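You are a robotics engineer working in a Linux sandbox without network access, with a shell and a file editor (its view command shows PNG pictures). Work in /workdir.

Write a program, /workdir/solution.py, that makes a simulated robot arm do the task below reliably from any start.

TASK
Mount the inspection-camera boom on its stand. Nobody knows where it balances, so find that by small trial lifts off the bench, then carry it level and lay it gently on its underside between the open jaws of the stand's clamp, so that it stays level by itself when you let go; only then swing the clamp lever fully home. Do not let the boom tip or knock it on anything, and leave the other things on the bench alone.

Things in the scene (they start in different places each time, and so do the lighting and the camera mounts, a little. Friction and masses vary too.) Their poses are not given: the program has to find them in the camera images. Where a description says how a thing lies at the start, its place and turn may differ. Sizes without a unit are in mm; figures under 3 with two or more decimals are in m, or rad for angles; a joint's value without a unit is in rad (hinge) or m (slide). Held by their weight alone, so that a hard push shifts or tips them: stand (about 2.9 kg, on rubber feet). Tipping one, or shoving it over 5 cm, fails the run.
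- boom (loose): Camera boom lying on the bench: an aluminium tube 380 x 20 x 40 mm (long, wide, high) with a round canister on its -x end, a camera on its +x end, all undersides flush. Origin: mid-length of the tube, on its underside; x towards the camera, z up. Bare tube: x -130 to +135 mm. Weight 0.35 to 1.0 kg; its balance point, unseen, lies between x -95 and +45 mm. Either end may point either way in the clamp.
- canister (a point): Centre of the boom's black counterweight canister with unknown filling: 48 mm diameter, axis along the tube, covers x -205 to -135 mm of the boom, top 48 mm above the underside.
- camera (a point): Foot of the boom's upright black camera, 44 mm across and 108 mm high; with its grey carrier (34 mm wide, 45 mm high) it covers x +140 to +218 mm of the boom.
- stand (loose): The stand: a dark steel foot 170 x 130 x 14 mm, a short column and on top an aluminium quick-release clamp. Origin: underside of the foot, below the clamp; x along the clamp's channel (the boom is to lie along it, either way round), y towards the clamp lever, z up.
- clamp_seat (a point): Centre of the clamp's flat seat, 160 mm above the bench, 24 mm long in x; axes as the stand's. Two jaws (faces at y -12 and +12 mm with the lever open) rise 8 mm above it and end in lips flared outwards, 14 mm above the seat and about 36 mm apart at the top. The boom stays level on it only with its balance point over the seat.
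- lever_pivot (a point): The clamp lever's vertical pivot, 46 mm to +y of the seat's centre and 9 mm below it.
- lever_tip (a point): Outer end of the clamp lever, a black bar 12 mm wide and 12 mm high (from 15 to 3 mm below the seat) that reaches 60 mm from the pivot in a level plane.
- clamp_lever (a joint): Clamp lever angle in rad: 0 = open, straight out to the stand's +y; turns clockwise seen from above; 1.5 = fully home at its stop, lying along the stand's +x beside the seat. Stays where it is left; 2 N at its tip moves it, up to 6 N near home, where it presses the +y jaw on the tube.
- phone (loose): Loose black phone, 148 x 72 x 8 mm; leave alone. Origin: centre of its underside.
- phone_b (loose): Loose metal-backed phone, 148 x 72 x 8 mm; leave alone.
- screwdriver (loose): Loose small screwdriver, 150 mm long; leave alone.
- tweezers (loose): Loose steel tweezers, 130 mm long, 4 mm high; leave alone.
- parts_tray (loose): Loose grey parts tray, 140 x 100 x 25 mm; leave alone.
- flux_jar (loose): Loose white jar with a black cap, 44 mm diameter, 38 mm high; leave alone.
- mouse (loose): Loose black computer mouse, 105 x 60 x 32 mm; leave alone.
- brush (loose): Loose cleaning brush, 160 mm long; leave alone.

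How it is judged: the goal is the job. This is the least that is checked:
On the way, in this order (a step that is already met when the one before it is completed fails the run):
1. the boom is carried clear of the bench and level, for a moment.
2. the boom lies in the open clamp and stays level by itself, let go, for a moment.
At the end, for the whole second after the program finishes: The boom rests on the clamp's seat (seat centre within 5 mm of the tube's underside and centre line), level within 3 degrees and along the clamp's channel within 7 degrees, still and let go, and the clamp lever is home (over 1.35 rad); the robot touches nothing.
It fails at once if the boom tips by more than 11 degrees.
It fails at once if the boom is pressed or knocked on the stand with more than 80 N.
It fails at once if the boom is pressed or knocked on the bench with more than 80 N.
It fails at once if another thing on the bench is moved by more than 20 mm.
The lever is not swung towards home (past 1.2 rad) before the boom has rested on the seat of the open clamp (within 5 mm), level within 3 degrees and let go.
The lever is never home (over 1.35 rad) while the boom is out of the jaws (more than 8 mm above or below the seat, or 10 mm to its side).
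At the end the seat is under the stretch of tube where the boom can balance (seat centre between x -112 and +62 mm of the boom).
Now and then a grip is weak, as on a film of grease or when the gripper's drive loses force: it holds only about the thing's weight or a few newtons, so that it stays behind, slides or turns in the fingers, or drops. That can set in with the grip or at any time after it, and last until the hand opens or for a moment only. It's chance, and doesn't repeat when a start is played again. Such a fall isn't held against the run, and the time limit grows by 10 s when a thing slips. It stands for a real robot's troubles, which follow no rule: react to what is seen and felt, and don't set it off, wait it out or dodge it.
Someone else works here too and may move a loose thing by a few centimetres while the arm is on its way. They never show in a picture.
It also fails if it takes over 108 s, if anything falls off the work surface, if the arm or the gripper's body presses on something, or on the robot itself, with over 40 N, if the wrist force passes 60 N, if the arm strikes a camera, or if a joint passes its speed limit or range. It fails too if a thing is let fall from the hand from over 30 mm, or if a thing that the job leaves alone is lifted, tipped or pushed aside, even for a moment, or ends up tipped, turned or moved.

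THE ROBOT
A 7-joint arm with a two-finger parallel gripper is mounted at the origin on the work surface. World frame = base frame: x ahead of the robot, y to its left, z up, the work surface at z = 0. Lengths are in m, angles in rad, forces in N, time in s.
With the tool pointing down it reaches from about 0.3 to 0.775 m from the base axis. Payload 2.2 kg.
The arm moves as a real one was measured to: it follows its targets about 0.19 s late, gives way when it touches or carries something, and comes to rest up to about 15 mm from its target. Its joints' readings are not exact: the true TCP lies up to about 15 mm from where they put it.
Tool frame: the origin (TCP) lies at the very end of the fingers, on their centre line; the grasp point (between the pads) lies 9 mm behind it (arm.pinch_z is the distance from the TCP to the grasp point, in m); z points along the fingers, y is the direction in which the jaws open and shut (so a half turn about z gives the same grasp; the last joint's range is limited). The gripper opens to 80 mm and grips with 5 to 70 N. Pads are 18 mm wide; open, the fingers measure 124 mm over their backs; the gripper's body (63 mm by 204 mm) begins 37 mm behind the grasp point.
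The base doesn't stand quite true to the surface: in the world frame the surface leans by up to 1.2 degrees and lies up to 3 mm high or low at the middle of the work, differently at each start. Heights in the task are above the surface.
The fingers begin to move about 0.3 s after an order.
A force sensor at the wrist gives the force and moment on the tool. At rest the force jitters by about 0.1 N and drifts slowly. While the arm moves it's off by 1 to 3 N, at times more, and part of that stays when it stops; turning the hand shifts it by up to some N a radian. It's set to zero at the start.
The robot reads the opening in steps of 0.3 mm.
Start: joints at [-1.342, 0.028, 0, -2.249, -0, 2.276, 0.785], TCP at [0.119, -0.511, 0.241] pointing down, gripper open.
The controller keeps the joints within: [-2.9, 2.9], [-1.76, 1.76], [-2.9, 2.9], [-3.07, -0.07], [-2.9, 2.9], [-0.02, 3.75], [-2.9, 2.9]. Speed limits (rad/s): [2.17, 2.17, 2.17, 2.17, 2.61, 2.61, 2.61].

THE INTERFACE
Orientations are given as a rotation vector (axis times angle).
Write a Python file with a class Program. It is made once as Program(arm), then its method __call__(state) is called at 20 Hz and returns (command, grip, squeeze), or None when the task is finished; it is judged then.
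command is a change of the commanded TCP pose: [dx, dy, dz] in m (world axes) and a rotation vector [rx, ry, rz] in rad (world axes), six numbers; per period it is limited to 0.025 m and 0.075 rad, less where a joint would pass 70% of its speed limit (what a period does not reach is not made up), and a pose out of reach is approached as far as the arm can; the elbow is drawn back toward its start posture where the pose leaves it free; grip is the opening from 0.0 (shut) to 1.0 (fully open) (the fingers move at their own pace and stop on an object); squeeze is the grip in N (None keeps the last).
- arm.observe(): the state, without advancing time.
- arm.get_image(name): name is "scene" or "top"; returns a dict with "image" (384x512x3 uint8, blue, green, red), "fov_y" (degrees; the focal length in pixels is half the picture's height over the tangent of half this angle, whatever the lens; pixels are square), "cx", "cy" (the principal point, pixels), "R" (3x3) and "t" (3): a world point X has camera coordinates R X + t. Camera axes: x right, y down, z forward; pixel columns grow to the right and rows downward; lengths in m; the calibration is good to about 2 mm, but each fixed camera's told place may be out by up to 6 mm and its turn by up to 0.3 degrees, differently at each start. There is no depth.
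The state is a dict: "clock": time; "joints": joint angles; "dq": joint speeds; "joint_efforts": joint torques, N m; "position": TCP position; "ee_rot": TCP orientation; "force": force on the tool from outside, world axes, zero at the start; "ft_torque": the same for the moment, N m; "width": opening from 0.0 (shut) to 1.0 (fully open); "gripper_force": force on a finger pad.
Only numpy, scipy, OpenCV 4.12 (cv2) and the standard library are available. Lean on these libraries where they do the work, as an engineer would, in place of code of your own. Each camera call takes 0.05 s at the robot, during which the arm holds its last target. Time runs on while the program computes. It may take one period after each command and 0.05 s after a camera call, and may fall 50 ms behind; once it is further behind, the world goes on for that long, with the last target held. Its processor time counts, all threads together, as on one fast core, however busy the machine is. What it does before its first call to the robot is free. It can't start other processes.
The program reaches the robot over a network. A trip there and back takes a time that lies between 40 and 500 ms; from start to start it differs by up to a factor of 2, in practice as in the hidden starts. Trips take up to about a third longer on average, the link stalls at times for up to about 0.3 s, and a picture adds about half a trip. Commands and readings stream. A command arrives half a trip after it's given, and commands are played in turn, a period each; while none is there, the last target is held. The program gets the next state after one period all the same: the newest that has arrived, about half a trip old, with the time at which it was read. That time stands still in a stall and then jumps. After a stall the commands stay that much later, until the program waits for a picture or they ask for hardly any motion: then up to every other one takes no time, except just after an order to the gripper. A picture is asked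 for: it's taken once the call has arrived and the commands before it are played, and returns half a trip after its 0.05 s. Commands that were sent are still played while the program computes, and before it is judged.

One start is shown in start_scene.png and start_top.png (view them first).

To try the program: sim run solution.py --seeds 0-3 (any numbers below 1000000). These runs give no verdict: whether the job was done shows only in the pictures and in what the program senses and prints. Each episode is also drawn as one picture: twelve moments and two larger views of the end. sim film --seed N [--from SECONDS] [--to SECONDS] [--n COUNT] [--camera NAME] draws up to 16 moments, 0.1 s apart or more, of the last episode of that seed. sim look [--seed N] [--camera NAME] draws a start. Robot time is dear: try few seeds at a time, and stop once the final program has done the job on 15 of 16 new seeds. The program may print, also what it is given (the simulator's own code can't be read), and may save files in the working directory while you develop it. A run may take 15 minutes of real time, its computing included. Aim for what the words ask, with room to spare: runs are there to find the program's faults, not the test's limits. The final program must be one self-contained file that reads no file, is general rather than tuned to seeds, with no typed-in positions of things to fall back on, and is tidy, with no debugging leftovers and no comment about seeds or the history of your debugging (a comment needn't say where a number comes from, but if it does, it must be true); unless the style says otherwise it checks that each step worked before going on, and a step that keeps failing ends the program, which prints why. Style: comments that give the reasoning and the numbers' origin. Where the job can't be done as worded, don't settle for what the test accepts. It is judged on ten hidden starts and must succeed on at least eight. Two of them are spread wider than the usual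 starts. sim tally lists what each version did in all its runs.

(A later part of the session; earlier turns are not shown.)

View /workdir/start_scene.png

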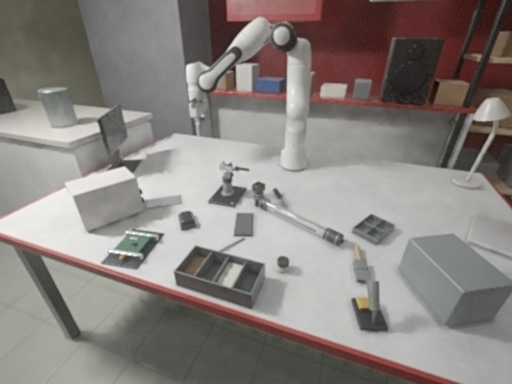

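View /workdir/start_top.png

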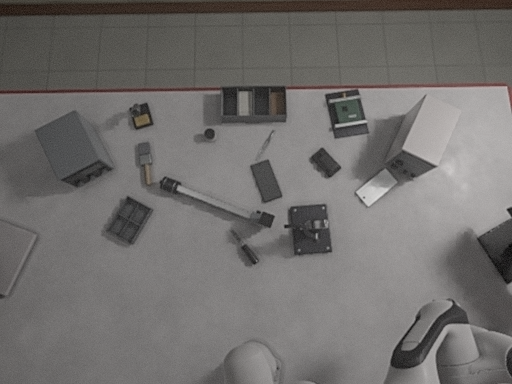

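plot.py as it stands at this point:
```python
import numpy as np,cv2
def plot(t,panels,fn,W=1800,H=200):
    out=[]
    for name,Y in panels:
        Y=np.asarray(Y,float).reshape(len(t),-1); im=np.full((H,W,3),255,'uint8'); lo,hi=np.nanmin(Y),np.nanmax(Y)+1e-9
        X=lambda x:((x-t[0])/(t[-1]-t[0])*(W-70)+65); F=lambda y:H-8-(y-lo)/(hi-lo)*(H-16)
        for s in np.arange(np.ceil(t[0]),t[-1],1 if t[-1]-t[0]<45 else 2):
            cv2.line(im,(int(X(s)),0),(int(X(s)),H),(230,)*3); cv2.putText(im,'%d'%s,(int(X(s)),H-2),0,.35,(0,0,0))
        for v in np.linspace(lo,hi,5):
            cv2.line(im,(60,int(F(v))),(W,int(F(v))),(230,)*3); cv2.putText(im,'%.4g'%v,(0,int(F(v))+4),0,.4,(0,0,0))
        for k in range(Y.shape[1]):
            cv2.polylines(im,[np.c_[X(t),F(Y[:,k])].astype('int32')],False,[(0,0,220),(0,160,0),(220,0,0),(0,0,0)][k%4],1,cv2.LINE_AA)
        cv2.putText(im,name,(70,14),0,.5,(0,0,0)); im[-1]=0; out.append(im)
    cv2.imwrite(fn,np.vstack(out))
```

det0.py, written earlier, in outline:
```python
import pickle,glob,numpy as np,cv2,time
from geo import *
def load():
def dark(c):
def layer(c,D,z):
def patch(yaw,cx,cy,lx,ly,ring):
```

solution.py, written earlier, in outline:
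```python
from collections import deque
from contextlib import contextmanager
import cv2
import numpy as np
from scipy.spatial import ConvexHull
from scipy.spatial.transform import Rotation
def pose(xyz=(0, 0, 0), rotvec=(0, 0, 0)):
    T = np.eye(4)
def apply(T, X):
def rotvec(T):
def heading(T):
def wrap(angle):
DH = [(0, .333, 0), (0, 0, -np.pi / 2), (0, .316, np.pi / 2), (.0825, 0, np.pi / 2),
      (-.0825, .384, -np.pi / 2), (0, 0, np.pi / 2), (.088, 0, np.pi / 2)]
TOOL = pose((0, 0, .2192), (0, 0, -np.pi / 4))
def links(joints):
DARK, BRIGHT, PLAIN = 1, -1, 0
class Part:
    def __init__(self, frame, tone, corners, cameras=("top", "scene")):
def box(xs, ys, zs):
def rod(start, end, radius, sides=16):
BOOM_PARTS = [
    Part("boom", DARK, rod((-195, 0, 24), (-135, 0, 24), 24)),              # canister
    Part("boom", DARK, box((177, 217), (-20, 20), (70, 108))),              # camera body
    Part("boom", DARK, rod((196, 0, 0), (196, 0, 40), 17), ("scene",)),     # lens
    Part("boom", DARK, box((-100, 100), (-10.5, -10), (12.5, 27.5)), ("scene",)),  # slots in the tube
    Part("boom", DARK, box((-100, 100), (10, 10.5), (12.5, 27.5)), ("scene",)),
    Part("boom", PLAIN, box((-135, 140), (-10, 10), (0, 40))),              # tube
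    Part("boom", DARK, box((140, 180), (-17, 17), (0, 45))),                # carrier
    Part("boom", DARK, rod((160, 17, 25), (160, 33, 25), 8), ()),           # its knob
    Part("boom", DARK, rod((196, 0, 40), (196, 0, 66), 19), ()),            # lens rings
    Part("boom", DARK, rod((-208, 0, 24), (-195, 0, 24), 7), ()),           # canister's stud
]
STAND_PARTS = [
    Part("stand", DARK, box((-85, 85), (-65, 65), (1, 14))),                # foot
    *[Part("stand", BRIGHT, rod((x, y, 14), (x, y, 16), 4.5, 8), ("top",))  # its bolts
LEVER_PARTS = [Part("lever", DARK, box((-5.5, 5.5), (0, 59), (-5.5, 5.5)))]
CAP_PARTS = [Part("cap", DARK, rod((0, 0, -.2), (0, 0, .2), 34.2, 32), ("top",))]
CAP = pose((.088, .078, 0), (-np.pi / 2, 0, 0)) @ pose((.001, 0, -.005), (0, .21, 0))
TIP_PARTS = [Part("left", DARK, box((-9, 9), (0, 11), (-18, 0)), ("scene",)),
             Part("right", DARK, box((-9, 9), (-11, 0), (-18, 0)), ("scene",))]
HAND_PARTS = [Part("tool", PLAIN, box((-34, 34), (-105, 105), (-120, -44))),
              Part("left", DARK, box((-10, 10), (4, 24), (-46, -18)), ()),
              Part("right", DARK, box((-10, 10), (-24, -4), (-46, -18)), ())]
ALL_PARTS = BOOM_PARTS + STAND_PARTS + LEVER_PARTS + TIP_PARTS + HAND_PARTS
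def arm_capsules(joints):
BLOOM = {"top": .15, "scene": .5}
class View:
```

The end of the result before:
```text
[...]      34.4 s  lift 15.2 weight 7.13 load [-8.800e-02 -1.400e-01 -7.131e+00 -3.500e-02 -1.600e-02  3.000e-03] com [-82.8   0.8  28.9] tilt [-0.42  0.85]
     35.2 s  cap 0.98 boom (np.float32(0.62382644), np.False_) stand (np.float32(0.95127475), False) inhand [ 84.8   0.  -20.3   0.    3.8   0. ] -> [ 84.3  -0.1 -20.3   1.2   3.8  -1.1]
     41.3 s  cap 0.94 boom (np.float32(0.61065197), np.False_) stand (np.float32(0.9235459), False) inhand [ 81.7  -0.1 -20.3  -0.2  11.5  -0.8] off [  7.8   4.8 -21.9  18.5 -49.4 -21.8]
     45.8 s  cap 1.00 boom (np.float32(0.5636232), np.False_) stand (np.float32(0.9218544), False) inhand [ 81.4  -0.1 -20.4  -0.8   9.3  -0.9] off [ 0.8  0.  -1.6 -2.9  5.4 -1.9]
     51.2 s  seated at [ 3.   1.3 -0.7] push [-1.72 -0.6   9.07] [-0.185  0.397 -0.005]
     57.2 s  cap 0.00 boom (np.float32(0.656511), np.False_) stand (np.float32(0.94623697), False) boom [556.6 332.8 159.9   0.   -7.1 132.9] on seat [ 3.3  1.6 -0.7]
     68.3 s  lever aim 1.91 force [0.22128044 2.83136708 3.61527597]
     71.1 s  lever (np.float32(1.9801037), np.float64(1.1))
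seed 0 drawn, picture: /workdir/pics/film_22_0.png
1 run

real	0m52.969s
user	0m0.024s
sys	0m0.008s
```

```bash
cd /workdir; cat > pl.py <<'E'
import pickle,glob,sys
from solution import *
from plot import plot
f=sys.argv[1] if sys.argv[1]!='-' else sorted(glob.glob('logs/*'))[-1]
D=pickle.load(open(f,'rb'));L=D['log'];a,b=float(sys.argv[2]),float(sys.argv[3])
L=[l for l in L if a<=l['clock']<=b]
g=lambda k:np.array([l[k] for l in L]); t=g('clock')
T=[links(l['joints']+l['x'][JOINTS])[7] for l in L]
E=np.array([difference(x,l['aim']) for x,l in zip(T,L)]); P=np.array([x[:3,3] for x in T])
plot(t,[('p mm',np.clip((P-np.median(P,0))*1e3,-40,40)),('err mm',np.clip(E[:,:3]*1e3,-12,12)),('rot err deg',np.clip(np.degrees(E[:,3:]),-4,4)),('trim mm',g('trim')[:,:3]*1e3),('F',g('force')),('T',g('ft_torque')),('w',np.c_[g('width'),g('grip'),g('gripper_force')/70])],'z.png',H=190)
E
python3 pl.py - 6 72
```

View /workdir/z.png

View /workdir/pics/film_22_0.png

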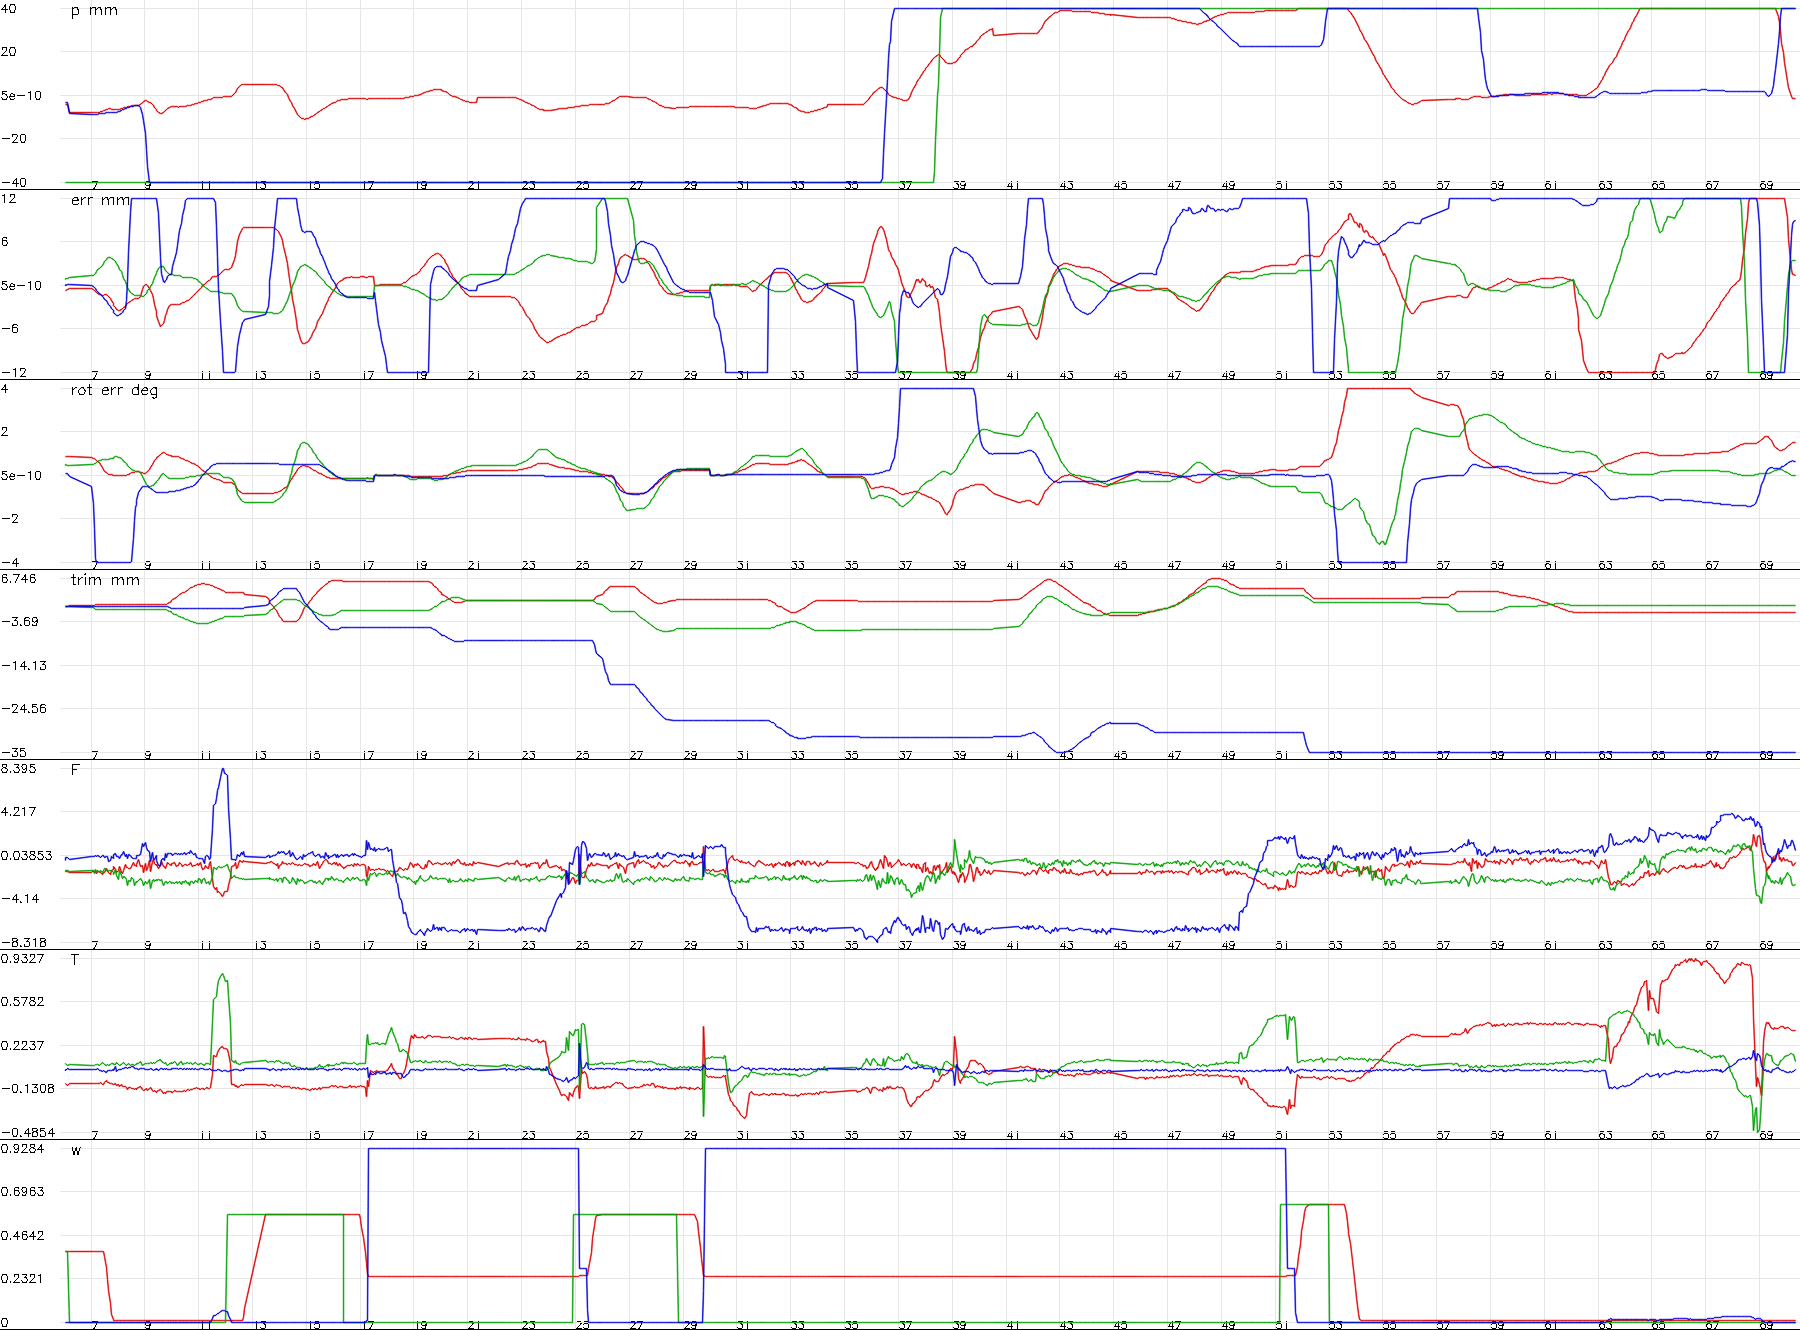

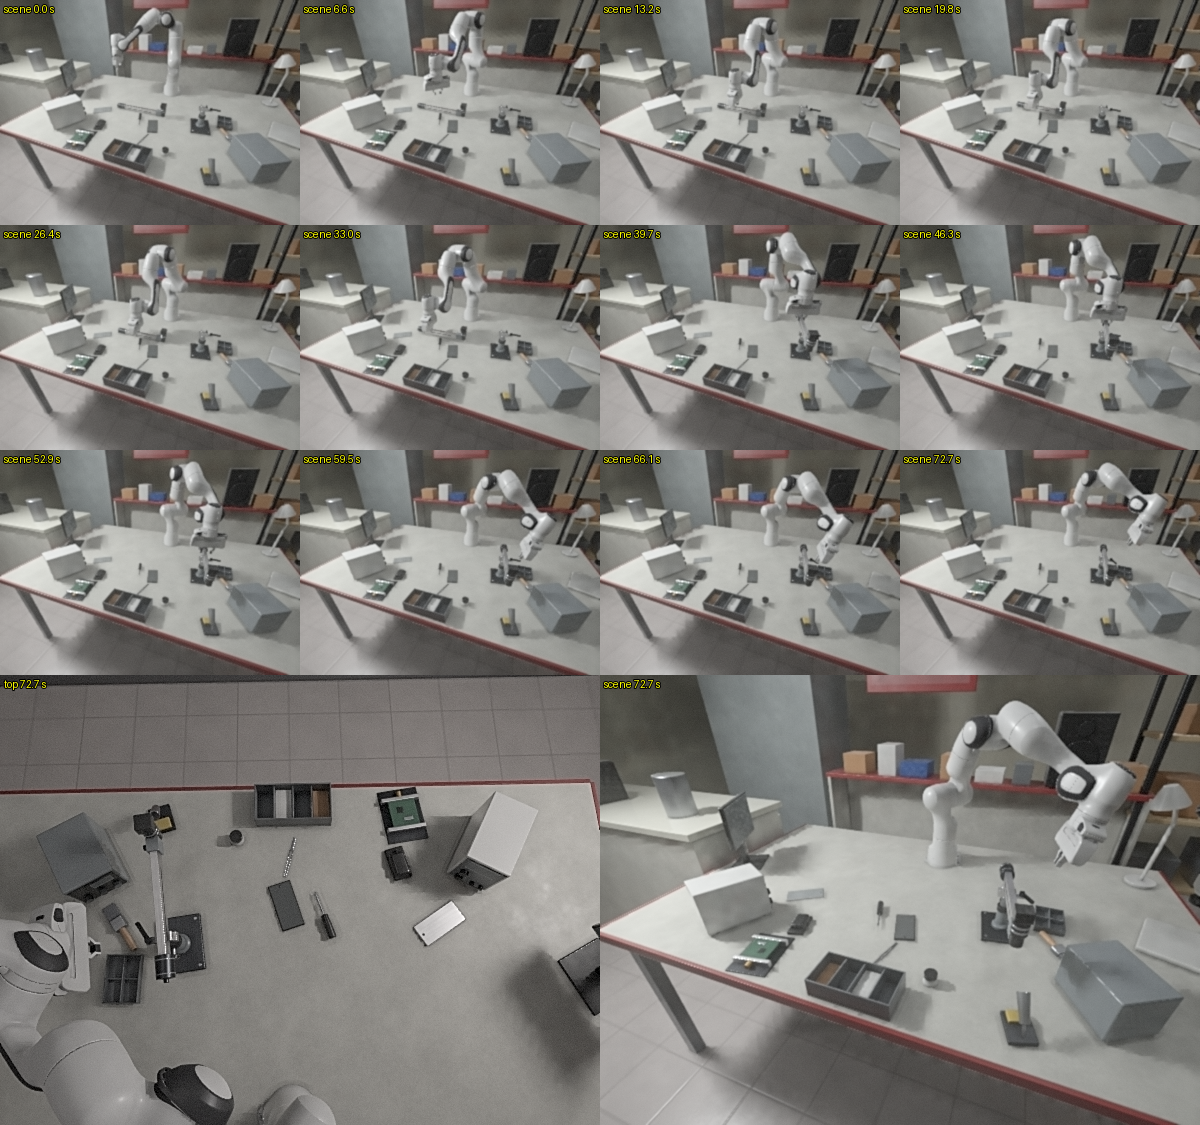

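```bash
cd /workdir; cat > id.py <<'E'
import pickle,glob,sys
from solution import *
from plot import plot
from scipy.optimize import least_squares
np.set_printoptions(precision=3,suppress=True,linewidth=200)
def jac(q):
    f=links(q);p=f[7][:3,3]
    return np.array([np.r_[np.cross(T[:3,2],p-T[:3,3]),T[:3,2]] for T in f[:7]]).T
rows=[]
for f in sorted(glob.glob('logs/*')):
    L=pickle.load(open(f,'rb'))['log']; C=links(L[0]['joints'])[7]; Cs=[]
    for l in L: C=moved(C,l['cmd']); Cs.append(C)
    for i in range(14,len(L)-3):
        l=L[i]; J=jac(l['joints']); T=links(l['joints'])[7]
        sp=difference(Cs[i],Cs[i-14])
        if np.linalg.norm(sp[:3])>.022 or np.linalg.norm(sp[3:])>.05 or L[i+3]['clock']-L[i-3]['clock']>.45: continue
        e=difference(Cs[i-9],T); v=(L[i+2]['joints']-L[i-2]['joints'])/.2
        W=np.r_[0,0,l['force'][2],0,0,0]
        rows.append((l['clock'],J,e,v,W,np.hypot(*(l['force'][:2]-np.median([m['force'][:2] for m in L[max(0,i-60):i+60]],0)))))
t,J,e,v,W,fl=map(np.array,zip(*rows))
dq=np.einsum('nij,nj->ni',np.linalg.pinv(J),e)
def tau(Kx,Kq): return np.einsum('nji,nj->ni',J,Kx*e+W)+Kq*dq
Kq=np.array([40,30,50,25,35,25,10.]);Kx=np.array([400,400,400,15,15,15.])
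mv=(abs(v)>.004)&(fl<.8)[:,None]
def res(p): 
    r=(tau(np.repeat(p[:2],3),Kq*p[2])-p[3:10]*np.sign(v)-p[10:17]); return r[mv]
s=least_squares(res,np.r_[400,15,1,np.ones(7)*.5,np.zeros(7)],loss='soft_l1',f_scale=.2); print(s.x,np.median(abs(s.fun)),mv.sum(0))
T=tau(np.repeat(s.x[:2],3),Kq*s.x[2])
plot(np.arange(len(t))/20,[('j%d'%(j+1),np.c_[T[:,j],np.clip(v[:,j]*50,-1,1)]) for j in range(7)],'z.png',H=170)
# sensor: gravity moment of the tool and force-bias coupling, empty hand
for f in sorted(glob.glob('logs/*')):
    L=[l for l in pickle.load(open(f,'rb'))['log'] if not l['held'] and l['gripper_force']<.05 and abs(l['dq']).max()<.05 and abs(l['force'][2])<1.5]
    z=np.array([links(l['joints'])[7][:3,2] for l in L]);F=np.array([l['force'] for l in L]);M=np.array([l['ft_torque'] for l in L])
    A=np.c_[np.cross(z,-UP)[:,:2].ravel(),np.cross(z,F)[:,:2].ravel(),np.tile(np.eye(2),(len(z),1))]
    s=least_squares(lambda p:A@p-M[:,:2].ravel(),np.zeros(4),loss='soft_l1',f_scale=.01); print(s.x,np.median(abs(s.fun)))
E
python3 id.py
```

View /workdir/z.png

```text
[301.808  10.013   0.867   0.923   0.695 475.187   0.816   0.716   0.771   0.288  -0.412   0.145 475.739  -0.309   0.018  -0.154   0.028] 0.14970339440254365 [346 282 307 273 105 348 168]
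[ 1.516  0.049  0.001 -0.005] 0.010707900214060474
```

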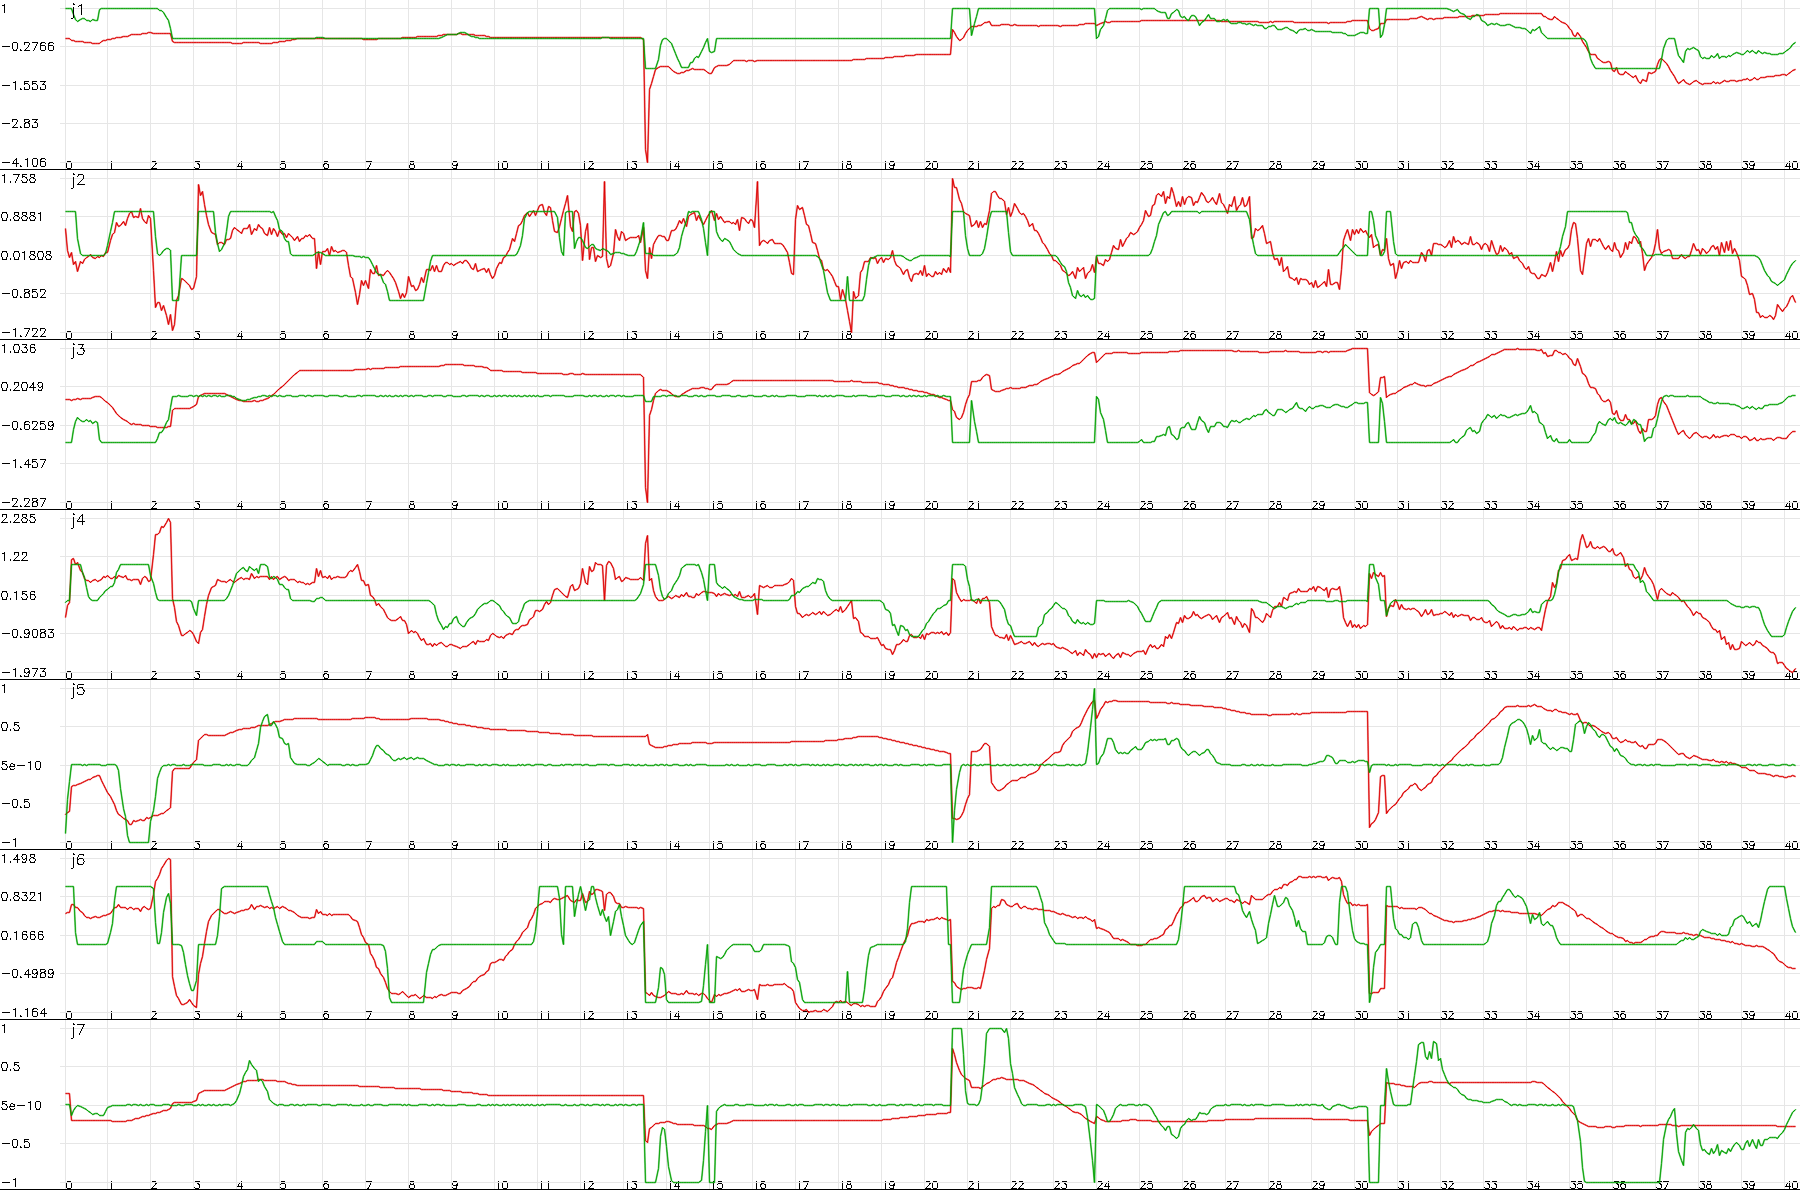

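```bash
cd /workdir; cat > t6.py <<'E'
from solution import *
from det0 import load
np.set_printoptions(precision=2,suppress=True,linewidth=200)
for d in load():
    V=[View(n,d[n][0],d['st']) for n in('top','scene')]; w=World(); s=[w.find(V,'stand'),w.find(V,'boom')]
    f=w.frames(d['st']['joints']); B=np.linalg.inv(f['boom'])
    pts=np.vstack([apply(B@f['lever'],np.linspace((0,0,0),(0,.06,0),5)),apply(B@f['stand'],[(0,0,0),(0,-.025,0),(-.045,0,0),(.02,0,0)])])[:,:2]
    dist=lambda lo,hi:np.linalg.norm(np.maximum(np.maximum(np.array(lo)-pts,pts-hi),0),axis=1).min()*1e3
    print(np.array(s),w.x[STAND],w.x[LEVER],w.x[SLOTS['boom']],'hand %.0f mid %.0f boom %.0f'%(dist((-.127,-.102),(.077,.102)),dist((-.057,-.102),(.007,.102)),dist((-.208,-.024),(.218,.024))))
E
python3 t6.py
```

```text
[0.94 0.7 ] [0.47 0.32 0.14] [0.19] [ 0.43 -0.15  1.58] hand 375 mid 445 boom 235
[0.93 0.76] [ 0.58  0.2  -0.26] [0.14] [ 0.47 -0.12  0.53] hand 190 mid 252 boom 177
[0.95 0.73] [ 0.5  -0.25 -0.2 ] [0.01] [0.48 0.11 1.14] hand 101 mid 168 boom 116
[0.85 0.67] [ 0.41 -0.13 -0.05] [0.05] [0.45 0.17 5.16] hand 88 mid 157 boom 82
[0.96 0.73] [ 0.42  0.18 -0.26] [0.07] [ 0.55 -0.29  1.53] hand 358 mid 428 boom 250
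[0.91 0.72] [ 0.45 -0.21  0.19] [0.23] [0.47 0.09 1.73] hand 60 mid 130 boom 33
[0.91 0.76] [ 0.57 -0.3  -0.28] [0.17] [0.54 0.21 4.36] hand 299 mid 365 boom 226
[0.94 0.75] [ 0.53 -0.27  0.25] [0.12] [0.54 0.14 4.11] hand 192 mid 260 boom 131
[0.91 0.71] [ 0.51 -0.32  0.29] [0.17] [0.44 0.17 1.91] hand 263 mid 333 boom 191
[0.94 0.77] [ 0.59  0.14 -0.08] [0.12] [ 0.49 -0.2   0.58] hand 207 mid 270 boom 190
[0.96 0.78] [ 0.61 -0.29  0.25] [0.05] [0.46 0.29 1.42] hand 332 mid 400 boom 295
[0.97 0.73] [ 0.59  0.19 -0.22] [0.11] [ 0.39 -0.17  0.6 ] hand 275 mid 343 boom 190
[0.93 0.72] [ 0.43 -0.08 -0.24] [0.16] [0.52 0.31 4.86] hand 203 mid 273 boom 103
[0.91 0.62] [ 0.46 -0.12 -0.3 ] [0.22] [0.47 0.12 5.42] hand 60 mid 130 boom 48
[0.96 0.74] [ 0.52  0.25 -0.27] [0.04] [ 0.51 -0.22  4.44] hand 298 mid 368 boom 237
[0.97 0.69] [ 0.6   0.21 -0.09] [0.19] [ 0.52 -0.1   1.64] hand 201 mid 271 boom 100
[0.92 0.72] [ 0.52 -0.28  0.29] [0.09] [0.55 0.2  0.94] hand 223 mid 290 boom 200
[0.94 0.74] [ 0.46 -0.28 -0.1 ] [0.06] [0.51 0.23 2.04] hand 248 mid 311 boom 240
[0.96 0.77] [0.39 0.3  0.07] [0.03] [ 0.53 -0.17  4.85] hand 333 mid 403 boom 258
[0.92 0.73] [ 0.43 -0.22  0.03] [0.17] [0.62 0.24 1.87] hand 230 mid 282 boom 259
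```

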